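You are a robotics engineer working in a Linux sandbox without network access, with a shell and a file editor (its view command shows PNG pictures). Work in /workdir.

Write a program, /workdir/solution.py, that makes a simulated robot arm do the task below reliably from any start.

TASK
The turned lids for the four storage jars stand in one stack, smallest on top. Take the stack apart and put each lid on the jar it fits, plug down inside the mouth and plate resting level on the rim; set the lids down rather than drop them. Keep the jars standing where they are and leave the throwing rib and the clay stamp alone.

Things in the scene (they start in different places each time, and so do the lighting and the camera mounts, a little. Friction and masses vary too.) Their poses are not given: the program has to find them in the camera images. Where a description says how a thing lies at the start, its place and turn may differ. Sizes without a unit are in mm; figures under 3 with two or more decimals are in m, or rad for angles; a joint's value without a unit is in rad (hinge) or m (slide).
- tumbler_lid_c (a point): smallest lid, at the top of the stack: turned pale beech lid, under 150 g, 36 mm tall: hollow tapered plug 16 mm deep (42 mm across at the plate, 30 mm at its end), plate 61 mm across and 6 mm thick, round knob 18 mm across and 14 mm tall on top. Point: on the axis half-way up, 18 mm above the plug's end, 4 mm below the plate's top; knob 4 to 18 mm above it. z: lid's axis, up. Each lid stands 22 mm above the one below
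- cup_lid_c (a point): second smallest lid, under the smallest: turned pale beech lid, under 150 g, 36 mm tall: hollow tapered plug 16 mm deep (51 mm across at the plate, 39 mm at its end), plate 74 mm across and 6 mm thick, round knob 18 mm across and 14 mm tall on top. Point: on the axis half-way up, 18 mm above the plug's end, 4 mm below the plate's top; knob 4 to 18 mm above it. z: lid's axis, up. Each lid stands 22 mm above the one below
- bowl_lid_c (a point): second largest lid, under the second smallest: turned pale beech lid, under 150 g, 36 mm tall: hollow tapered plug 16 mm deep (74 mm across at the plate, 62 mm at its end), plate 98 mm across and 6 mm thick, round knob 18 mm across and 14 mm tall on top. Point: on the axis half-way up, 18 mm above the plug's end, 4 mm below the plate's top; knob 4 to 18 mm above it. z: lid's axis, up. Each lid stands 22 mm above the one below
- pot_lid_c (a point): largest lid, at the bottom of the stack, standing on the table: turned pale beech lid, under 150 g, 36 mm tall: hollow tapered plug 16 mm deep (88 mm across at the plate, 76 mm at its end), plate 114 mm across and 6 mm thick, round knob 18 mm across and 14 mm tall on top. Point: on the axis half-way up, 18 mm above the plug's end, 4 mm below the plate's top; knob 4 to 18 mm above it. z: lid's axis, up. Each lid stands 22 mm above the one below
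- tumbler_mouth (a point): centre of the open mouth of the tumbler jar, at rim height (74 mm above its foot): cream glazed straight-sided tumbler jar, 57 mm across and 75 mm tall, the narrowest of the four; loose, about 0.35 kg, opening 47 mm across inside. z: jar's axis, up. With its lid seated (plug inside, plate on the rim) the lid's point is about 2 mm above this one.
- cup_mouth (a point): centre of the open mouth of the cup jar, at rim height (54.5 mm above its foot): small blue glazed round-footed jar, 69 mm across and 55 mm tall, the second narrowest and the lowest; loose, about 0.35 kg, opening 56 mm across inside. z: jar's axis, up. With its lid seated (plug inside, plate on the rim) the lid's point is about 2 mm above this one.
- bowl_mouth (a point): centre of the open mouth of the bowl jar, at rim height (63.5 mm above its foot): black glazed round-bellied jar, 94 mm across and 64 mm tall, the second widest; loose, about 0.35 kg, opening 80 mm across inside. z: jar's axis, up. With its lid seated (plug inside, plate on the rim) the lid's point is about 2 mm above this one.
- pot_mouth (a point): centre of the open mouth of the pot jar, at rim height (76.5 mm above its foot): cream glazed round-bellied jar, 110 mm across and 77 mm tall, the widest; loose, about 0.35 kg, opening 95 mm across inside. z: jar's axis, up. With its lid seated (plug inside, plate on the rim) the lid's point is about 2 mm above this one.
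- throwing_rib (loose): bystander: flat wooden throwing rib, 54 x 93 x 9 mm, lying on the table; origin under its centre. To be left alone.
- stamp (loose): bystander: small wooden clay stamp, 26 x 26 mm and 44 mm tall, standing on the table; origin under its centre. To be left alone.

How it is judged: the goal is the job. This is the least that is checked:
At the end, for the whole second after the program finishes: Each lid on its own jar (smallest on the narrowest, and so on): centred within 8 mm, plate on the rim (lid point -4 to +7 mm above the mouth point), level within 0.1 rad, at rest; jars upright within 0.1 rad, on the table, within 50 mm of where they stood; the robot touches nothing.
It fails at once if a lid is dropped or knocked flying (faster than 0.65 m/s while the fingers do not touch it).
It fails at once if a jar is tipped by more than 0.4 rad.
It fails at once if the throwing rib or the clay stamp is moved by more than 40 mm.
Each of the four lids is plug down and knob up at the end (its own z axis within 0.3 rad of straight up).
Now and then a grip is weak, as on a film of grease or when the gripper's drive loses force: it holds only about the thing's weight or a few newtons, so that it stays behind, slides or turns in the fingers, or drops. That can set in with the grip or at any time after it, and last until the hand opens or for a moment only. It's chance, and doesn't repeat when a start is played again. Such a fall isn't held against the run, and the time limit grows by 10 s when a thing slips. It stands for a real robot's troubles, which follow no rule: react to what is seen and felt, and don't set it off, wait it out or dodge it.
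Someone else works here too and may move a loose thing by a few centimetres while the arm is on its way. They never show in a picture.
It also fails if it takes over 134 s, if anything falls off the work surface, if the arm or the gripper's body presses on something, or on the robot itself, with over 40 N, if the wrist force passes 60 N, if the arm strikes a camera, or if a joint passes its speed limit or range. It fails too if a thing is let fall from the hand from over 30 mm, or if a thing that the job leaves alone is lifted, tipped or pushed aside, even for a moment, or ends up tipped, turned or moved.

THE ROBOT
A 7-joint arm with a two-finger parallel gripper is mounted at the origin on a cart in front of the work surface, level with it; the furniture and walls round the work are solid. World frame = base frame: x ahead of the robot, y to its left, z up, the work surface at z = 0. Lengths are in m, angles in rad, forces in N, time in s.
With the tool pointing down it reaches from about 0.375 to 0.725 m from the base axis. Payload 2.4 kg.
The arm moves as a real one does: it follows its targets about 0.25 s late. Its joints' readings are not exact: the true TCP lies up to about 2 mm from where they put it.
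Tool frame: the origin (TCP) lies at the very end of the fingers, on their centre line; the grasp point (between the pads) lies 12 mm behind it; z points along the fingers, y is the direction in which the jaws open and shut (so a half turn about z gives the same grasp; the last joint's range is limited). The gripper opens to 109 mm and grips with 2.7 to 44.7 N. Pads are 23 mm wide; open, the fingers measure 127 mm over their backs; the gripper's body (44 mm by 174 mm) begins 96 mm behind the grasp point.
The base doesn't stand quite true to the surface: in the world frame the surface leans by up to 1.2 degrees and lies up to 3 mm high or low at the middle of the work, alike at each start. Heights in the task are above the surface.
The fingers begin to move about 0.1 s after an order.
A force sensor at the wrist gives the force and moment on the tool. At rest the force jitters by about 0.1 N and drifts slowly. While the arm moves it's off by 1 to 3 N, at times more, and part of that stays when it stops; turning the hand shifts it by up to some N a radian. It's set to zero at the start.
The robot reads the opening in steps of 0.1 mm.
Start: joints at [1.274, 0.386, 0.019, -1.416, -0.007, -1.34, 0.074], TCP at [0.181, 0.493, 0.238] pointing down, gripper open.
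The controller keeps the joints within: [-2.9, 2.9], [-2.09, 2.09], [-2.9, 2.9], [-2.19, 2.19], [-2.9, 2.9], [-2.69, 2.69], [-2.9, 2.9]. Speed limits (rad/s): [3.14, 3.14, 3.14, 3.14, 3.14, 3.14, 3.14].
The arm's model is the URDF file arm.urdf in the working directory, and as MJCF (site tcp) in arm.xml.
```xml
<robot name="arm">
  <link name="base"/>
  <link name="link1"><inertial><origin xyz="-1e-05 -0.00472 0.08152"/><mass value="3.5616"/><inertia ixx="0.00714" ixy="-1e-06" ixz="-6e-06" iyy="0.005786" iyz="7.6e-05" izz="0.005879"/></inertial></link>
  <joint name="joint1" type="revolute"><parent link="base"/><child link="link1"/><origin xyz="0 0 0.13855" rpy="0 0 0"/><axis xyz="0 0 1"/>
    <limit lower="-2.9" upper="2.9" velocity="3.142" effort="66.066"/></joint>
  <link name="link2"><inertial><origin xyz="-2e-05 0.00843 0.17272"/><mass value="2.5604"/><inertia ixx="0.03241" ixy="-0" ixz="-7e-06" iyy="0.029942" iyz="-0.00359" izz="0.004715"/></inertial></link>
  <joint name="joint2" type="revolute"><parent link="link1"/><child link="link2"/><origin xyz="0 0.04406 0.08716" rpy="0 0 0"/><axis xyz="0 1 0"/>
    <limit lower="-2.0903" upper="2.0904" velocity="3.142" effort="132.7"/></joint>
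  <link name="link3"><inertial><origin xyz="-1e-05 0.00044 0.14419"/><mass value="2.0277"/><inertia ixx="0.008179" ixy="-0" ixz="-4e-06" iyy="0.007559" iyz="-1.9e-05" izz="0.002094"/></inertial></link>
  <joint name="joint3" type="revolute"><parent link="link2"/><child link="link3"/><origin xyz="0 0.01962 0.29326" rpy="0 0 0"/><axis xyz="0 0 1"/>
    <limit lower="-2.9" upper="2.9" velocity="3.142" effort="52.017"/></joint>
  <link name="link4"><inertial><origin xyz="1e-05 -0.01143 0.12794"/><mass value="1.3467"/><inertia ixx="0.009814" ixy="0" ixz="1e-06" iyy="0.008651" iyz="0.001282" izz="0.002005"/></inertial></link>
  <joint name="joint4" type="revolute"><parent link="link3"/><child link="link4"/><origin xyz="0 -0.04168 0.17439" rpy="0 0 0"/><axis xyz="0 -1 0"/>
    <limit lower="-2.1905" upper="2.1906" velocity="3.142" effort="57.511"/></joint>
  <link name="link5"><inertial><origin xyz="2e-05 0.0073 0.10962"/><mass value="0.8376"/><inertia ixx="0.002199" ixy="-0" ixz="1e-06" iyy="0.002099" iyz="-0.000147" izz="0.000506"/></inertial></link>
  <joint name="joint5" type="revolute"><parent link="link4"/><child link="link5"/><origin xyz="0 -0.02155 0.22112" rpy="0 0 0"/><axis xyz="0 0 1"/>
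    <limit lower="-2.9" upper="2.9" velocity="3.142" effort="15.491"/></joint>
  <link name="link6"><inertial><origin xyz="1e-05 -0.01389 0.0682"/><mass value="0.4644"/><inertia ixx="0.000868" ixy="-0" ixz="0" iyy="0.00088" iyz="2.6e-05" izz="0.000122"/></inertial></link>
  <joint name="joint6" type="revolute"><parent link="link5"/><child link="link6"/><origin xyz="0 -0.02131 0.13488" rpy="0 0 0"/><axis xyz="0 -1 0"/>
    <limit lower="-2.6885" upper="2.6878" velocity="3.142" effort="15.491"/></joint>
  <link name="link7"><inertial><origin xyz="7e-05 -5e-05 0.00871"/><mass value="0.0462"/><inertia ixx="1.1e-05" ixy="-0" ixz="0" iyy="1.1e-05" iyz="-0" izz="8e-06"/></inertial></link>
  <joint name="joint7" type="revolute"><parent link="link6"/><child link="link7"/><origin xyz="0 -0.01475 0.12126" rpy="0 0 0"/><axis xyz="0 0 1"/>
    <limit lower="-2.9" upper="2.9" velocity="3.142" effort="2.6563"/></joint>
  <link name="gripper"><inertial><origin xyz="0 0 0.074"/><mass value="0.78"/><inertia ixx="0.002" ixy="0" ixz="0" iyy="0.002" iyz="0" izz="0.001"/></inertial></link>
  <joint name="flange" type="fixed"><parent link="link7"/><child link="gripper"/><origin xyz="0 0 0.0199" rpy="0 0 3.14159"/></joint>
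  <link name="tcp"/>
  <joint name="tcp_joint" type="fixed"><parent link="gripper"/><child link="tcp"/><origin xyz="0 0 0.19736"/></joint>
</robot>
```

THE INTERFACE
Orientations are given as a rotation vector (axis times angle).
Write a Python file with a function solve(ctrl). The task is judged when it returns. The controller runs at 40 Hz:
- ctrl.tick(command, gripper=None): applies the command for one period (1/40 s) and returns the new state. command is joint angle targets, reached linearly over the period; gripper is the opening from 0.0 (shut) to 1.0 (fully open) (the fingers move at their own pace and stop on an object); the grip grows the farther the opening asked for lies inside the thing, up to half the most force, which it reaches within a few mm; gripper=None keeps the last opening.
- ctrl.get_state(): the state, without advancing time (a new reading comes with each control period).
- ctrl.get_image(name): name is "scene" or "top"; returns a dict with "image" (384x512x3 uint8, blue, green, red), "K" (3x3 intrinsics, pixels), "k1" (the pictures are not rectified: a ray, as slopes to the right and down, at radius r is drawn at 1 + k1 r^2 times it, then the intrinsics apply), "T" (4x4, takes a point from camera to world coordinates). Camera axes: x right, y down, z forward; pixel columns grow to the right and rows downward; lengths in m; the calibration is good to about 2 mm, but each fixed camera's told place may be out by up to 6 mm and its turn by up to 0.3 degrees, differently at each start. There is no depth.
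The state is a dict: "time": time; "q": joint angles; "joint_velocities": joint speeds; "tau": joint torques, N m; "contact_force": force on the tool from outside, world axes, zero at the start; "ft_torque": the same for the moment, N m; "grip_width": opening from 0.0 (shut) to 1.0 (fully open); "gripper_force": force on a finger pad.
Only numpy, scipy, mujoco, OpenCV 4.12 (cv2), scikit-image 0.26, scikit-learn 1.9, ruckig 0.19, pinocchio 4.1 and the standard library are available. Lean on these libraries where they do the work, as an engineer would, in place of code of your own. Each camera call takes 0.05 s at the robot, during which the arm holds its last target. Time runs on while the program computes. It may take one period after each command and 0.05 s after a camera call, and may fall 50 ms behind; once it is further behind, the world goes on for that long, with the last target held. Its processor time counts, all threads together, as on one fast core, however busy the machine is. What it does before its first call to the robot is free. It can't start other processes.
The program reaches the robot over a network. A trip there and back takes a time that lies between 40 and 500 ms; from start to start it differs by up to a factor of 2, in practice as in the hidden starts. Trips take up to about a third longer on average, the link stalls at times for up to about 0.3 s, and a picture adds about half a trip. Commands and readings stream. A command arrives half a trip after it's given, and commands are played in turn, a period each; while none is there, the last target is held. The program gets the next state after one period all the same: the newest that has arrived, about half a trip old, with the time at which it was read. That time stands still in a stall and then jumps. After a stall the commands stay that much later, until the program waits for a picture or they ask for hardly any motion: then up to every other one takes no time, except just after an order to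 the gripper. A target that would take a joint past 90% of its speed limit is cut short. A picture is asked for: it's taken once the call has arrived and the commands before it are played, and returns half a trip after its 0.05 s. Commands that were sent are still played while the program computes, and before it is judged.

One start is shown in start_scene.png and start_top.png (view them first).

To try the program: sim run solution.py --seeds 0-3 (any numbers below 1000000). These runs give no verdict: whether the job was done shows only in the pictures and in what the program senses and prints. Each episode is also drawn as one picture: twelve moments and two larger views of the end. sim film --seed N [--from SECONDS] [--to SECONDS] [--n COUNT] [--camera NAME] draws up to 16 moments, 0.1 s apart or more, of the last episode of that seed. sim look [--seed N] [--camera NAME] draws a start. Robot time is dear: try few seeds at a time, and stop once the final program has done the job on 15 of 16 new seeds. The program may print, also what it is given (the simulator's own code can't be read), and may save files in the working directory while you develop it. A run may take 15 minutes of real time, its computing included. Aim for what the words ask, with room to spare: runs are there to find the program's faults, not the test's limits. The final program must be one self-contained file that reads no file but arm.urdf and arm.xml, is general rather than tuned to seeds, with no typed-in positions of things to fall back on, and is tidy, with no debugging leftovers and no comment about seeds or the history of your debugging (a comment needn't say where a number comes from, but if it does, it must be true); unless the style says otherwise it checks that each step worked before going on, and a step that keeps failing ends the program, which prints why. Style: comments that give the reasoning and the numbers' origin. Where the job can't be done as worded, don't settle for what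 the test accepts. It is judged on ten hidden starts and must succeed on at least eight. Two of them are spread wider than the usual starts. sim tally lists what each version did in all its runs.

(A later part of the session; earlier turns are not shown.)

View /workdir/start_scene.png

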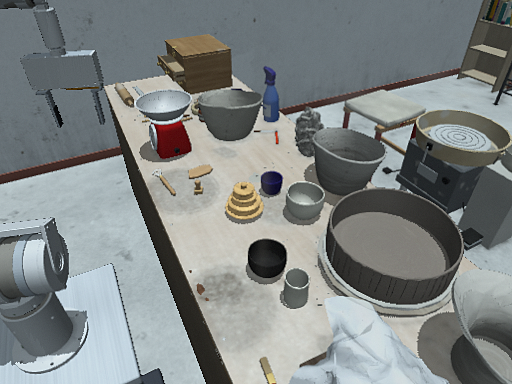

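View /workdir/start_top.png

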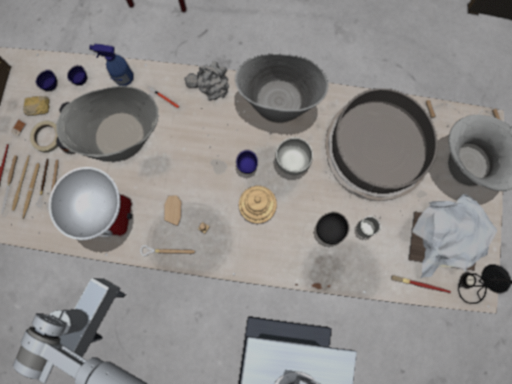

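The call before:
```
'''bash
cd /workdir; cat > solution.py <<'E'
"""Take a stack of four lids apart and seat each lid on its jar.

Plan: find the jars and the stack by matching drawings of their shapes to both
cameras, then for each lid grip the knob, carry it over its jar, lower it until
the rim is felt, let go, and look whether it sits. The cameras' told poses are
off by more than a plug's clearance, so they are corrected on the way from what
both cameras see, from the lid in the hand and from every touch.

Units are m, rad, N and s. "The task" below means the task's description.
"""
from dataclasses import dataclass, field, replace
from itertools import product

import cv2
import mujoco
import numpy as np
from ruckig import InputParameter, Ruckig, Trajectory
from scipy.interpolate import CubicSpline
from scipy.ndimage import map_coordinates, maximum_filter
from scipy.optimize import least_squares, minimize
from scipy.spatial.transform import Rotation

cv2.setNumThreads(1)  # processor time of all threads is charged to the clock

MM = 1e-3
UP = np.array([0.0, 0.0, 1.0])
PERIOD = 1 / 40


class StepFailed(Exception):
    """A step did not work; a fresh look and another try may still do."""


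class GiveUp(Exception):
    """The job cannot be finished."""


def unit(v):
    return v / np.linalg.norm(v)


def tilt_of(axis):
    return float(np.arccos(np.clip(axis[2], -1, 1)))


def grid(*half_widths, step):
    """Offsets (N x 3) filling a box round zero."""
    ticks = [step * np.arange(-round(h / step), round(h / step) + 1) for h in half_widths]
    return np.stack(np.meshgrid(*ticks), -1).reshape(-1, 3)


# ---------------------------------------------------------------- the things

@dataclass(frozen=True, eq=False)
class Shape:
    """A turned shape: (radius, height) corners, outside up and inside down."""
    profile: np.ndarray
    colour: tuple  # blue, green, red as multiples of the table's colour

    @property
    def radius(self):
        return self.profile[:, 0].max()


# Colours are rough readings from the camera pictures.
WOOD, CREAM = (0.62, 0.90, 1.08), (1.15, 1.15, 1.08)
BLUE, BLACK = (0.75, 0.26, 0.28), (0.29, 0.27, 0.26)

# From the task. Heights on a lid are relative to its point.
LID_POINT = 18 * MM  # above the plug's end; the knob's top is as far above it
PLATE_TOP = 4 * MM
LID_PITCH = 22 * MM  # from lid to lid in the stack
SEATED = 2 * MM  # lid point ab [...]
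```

```text
0 t 4.8 plane [ 0.45  1.74 -1.59]
   stack    [595.79 216.8   -0.11] ('top', ([0.81, 1.  ]), ([-0.33,  0.03])) ('scene', ([0.79, 1.  ]), ([0.17, 0.51]))
   cup      [673.08  77.56   0.66] ('top', ([0.91, 1.  ]), ([0.06, 0.19])) ('scene', ([0.75, 1.  ]), ([ 0.13, -0.23]))
   bowl     [ 444.25 -156.29    0.4 ] ('top', ([0.96, 1.  ]), ([-0.16, -0.06])) ('scene', ([0.83, 1.  ]), ([0.  , 0.15]))
   pot      [552.33 -11.56   0.63] ('top', ([0.78, 1.  ]), ([0.18, 0.07])) ('scene', ([0.54, 1.  ]), ([-0.01, -0.23]))
   tumbler  [458.48 204.42   0.1 ] ('top', ([0.74, 1.  ]), ([ 0.2 , -0.29])) ('scene', ([0.65, 1.  ]), ([-0.34, -0.14]))
1 t 4.3 plane [-0.72 16.4  -2.29]
   stack    [518.13 340.44  -2.1 ] ('top', ([0.8, 1. ]), ([-0.01, -0.22])) ('scene', ([0.8, 1. ]), ([-0.21,  0.17]))
   cup      [584.3  106.1   -0.42] ('top', ([0.91, 1.  ]), ([-0.08,  0.17])) ('scene', ([0.77, 1.  ]), ([ 0.17, -0.01]))
   bowl     [643.02 209.21   0.43] ('top', ([0.96, 1.  ]), ([0.09, 0.07])) ('scene', ([0.78, 0.99]), ([ 0.03, -0.19]))
   pot      [419.22  40.52  -3.06] ('top', ([0.77, 1.  ]), ([-0.16,  0.16])) ('scene', ([0.53, 1.  ]), ([0.17, 0.11]))
   tumbler  [534.28 -47.39  -0.87] ('top', ([0.81, 1.  ]), ([ 0.06, -0.11])) ('scene', ([0.75, 1.  ]), ([-0.1, -0. ]))
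2 t 4.0 plane [-0.01 13.17  2.6 ]
   stack    [ 431.93 -182.57   -2.09] ('top', ([0.69, 1.  ]), ([-0.08,  0.04])) ('scene', ([0.65, 1.  ]), ([0.04, 0.05]))
   cup      [537.63 308.02   0.54] ('top', ([0.86, 1.  ]), ([-0.1 ,  0.01])) ('scene', ([0.77, 1.  ]), ([0.05, 0.16]))
   bowl     [656.41 138.82   1.85] ('top', ([0.88, 1.  ]), ([ 0.17, -0.09])) ('scene', ([0.75, 1.  ]), ([-0.14, -0.17]))
   pot      [655.35 288.89   2.14] ('top', ([0.68, 1.  ]), ([ 0.03, -0.04])) ('scene', ([0.63, 1.  ]), ([-0.05, -0.02]))
   tumbler  [ 415.62 -546.39   -3.21] ('top', ([0.55, 1.  ]), ([-0.,  0.])) ('scene', ([0., 0.]), ([nan, nan]))
3 t 3.9 plane [ -0.06   5.74 -12.28]
   stack    [470.96 -50.31   0.09] ('top', ([0.86, 1.  ]), ([ 0.02, -0.09])) ('scene', ([0.8, 1. ]), ([-0.07,  0.02]))
   cup      [ 473.92 -182.43    1.81] ('top', ([0.89, 1.  ]), ([0.11, 0.06])) ('scene', ([0.78, 1.  ]), ([ 0.01, -0.1 ]))
   bowl     [571.7  328.54  -3.85] ('top', ([0.95, 1.  ]), ([0.12, 0.08])) ('scene', ([0.76, 1.  ]), ([ 0.03, -0.27]))
   pot      [429.63 241.69  -3.86] ('top', ([0.88, 1.  ]), ([-0.14, -0.06])) ('scene', ([0.54, 1.  ]), ([-0.01,  0.25]))
   tumbler  [581.98 185.33  -2.23] ('top', ([0.9, 1. ]), ([-0.08, -0.01])) ('scene', ([0.8, 1. ]), ([0.01, 0.12]))
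4 t 3.8 plane [-0.08  8.38 -3.5 ]
   stack    [603.55 289.26  -0.72] ('top', ([0.83, 1.  ]), ([-0.03, -0.19])) ('scene', ([0.87, 1.  ]), ([-0.17,  0.2 ]))
   cup      [505.33 152.67  -0.97] ('top', ([0.9, 1. ]), ([ 0.04, -0.07])) ('scene', ([0.76, 1.  ]), ([-0.08, -0.01]))
   bowl     [645.26 102.     0.52] ('top', ([0.96, 1.  ]), ([0.16, 0.18])) ('scene', ([0.86, 1.  ]), ([ 0.09, -0.33]))
   pot      [ 412.89 -166.94   -0.65] ('top', ([0.91, 1.  ]), ([-0.06,  0.22])) ('scene', ([0.69, 1.  ]), ([ 0.16, -0.03]))
   tumbler  [512.83  29.53  -0.6 ] ('top', ([0.92, 1.  ]), ([-0.11, -0.09])) ('scene', ([0.85, 1.  ]), ([-0.04,  0.17]))
5 t 3.6 plane [-0.07  0.34 -4.89]
   stack    [601.64 233.42  -1.14] ('top', ([0.82, 1.  ]), ([ 0.13, -0.23])) ('scene', ([0.83, 0.99]), ([-0.26, -0.04]))
   cup      [515.72 -61.02   0.19] ('top', ([0.89, 1.  ]), ([-0.09,  0.16])) ('scene', ([0.76, 1.  ]), ([0.13, 0.  ]))
   bowl     [ 502.93 -180.01    0.8 ] ('top', ([0.93, 1.  ]), ([-0.06,  0.19])) ('scene', ([0.79, 1.  ]), ([ 0.13, -0.04]))
   pot      [469.66 164.32  -0.86] ('top', ([0.82, 1.  ]), ([ 0.06, -0.02])) ('scene', ([0.71, 1.  ]), ([-0.04, -0.07]))
   tumbler  [546.97 355.43  -1.89] ('top', ([0.92, 1.  ]), ([-0.07, -0.07])) ('scene', ([0.82, 1.  ]), ([-0.03,  0.19]))
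6 t 3.7 plane [ 0.42  9.12 -6.32]
   stack    [ 437.91 -169.5     0.46] ('top', ([0.83, 1.  ]), ([ 0.03, -0.1 ])) ('scene', ([0.84, 1.  ]), ([-0.07,  0.02]))
   cup      [423.1   25.83  -0.92] ('top', ([0.85, 1.  ]), ([-0.02, -0.01])) ('scene', ([0.75, 1.  ]), ([0.  , 0.02]))
   bowl     [467.38 332.34  -2.51] ('top', ([0.96, 1.  ]), ([-0.1 ,  0.06])) ('scene', ([0.83, 1.  ]), ([0.11, 0.13]))
   pot      [614.02 147.79   0.19] ('top', ([0.89, 1.  ]), ([0.14, 0.08])) ('scene', ([0.71, 1.  ]), ([ 0.01, -0.24]))
   tumbler  [624.05 321.24  -0.96] ('top', ([0.92, 1.  ]), ([-0.01, -0.03])) ('scene', ([0.83, 1.  ]), ([-0.02,  0.04]))
7 t 3.8 plane [-0.29 15.54 -3.61]
   stack    [424.62 167.21  -2.93] ('top', ([0.84, 1.  ]), ([-0.07, -0.07])) ('scene', ([0.81, 1.  ]), ([-0.03,  0.14]))
   cup      [577.77  84.07  -0.17] ('top', ([0.9, 1. ]), ([-0.01,  0.04])) ('scene', ([0.75, 1.  ]), ([ 0.04, -0.02]))
   bowl     [518.05 265.17  -1.83] ('top', ([0.97, 1.  ]), ([-0.08,  0.02])) ('scene', ([0.82, 0.99]), ([0.06, 0.12]))
   pot      [656.98 232.87   0.64] ('top', ([0.88, 1.  ]), ([0.05, 0.21])) ('scene', ([0.57, 1.  ]), ([ 0.16, -0.27]))
   tumbler  [ 485.43 -112.31   -0.89] ('top', ([0.92, 1.  ]), ([ 0.1 , -0.23])) ('scene', ([0.88, 1.  ]), ([-0.19,  0.03]))
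8 t 3.8 plane [-0.02 12.02 -9.44]
   stack    [455.53  -2.84  -1.29] ('top', ([0.76, 1.  ]), ([-0.19, -0.02])) ('scene', ([0.83, 1.  ]), ([0.05, 0.21]))
   cup      [ 508.54 -186.49    1.33] ('top', ([0.89, 1.  ]), ([0.12, 0.11])) ('scene', ([0.73, 1.  ]), ([ 0.04, -0.14]))
   bowl     [464.44 217.86  -3.12] ('top', ([0.97, 1.  ]), ([-0.02,  0.06])) ('scene', ([0.87, 1.  ]), ([ 0.06, -0.01]))
   pot      [616.43 190.39  -0.9 ] ('top', ([0.87, 1.  ]), ([0.16, 0.01])) ('scene', ([0.59, 1.  ]), ([-0.05, -0.25]))
   tumbler  [547.08 290.6   -2.88] ('top', ([0.89, 1.  ]), ([-0.06, -0.11])) ('scene', ([0.82, 0.94]), ([-0.08,  0.17]))
9 t 3.8 plane [-0.01  5.33  0.32]
   stack    [537.22 370.61   0.05] ('top', ([0.83, 1.  ]), ([ 0.06, -0.2 ])) ('scene', ([0.9 , 0.96]), ([-0.22,  0.04]))
   cup      [435.2  116.18  -0.68] ('top', ([0.89, 1.  ]), ([-0.13, -0.04])) ('scene', ([0.74, 1.  ]), ([0.01, 0.17]))
   bowl     [508.68  23.73  -0.1 ] ('top', ([0.95, 1.  ]), ([0.14, 0.08])) ('scene', ([0.8, 1. ]), ([ 0.01, -0.2 ]))
   pot      [428.83 257.61  -0.57] ('top', ([0.83, 1.  ]), ([-0.02,  0.13])) ('scene', ([0.67, 1.  ]), ([ 0.12, -0.04]))
   tumbler  [ 447.74 -179.68   -0.64] ('top', ([0.87, 1.  ]), ([-0.04, -0.04])) ('scene', ([0.8, 1. ]), ([-0.02,  0.04]))
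10 t 4.2 plane [ 0.2   2.96 -1.93]
   stack    [548.83  82.52  -0.03] ('top', ([0.85, 1.  ]), ([-0.04, -0.13])) ('scene', ([0.83, 1.  ]), ([-0.09,  0.14]))
   cup      [520.48 340.02  -0.53] ('top', ([0.89, 1.  ]), ([0.  , 0.03])) ('scene', ([0.79, 1.  ]), ([ 0.03, -0.02]))
   bowl     [ 522.42 -176.93    0.5 ] ('top', ([0.95, 1.  ]), ([0.03, 0.05])) ('scene', ([0.73, 1.  ]), ([ 0.03, -0.05]))
   pot      [631.02 265.66  -0.07] ('top', ([0.88, 1.  ]), ([0., 0.])) ('scene', ([0.46, 1.  ]), ([nan, nan]))
   tumbler  [705.6  151.44   0.41] ('top', ([0.81, 1.  ]), ([0.02, 0.08])) ('scene', ([0.72, 1.  ]), ([ 0.06, -0.09]))
11 t 3.7 plane [-0.23 -0.22 -2.39]
   stack    [ 483.11 -173.25    0.19] ('top', ([0.7, 1. ]), ([-0.  , -0.03])) ('scene', ([0.57, 1.  ]), ([-0.02,  0.02]))
   cup      [596.88  58.32  -0.38] ('top', ([0.86, 1.  ]), ([ 0.02, -0.03])) ('scene', ([0.76, 1.  ]), ([-0.03,  0.  ]))
   bowl     [504.44 194.43  -0.67] ('top', ([0.88, 1.  ]), ([0.  , 0.06])) ('scene', ([0.65, 1.  ]), ([ 0.05, -0.04]))
   pot      [553.7  320.19  -1.03] ('top', ([0.76, 1.  ]), ([-0.04,  0.02])) ('scene', ([0.68, 0.96]), ([0.04, 0.05]))
   tumbler  [ 403.45 -550.17    1.11] ('top', ([0.53, 0.86]), ([-0.,  0.])) ('scene', ([0., 0.]), ([nan, nan]))
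[-0.04  7.54 -3.78] [0.3  5.57 3.89]
```

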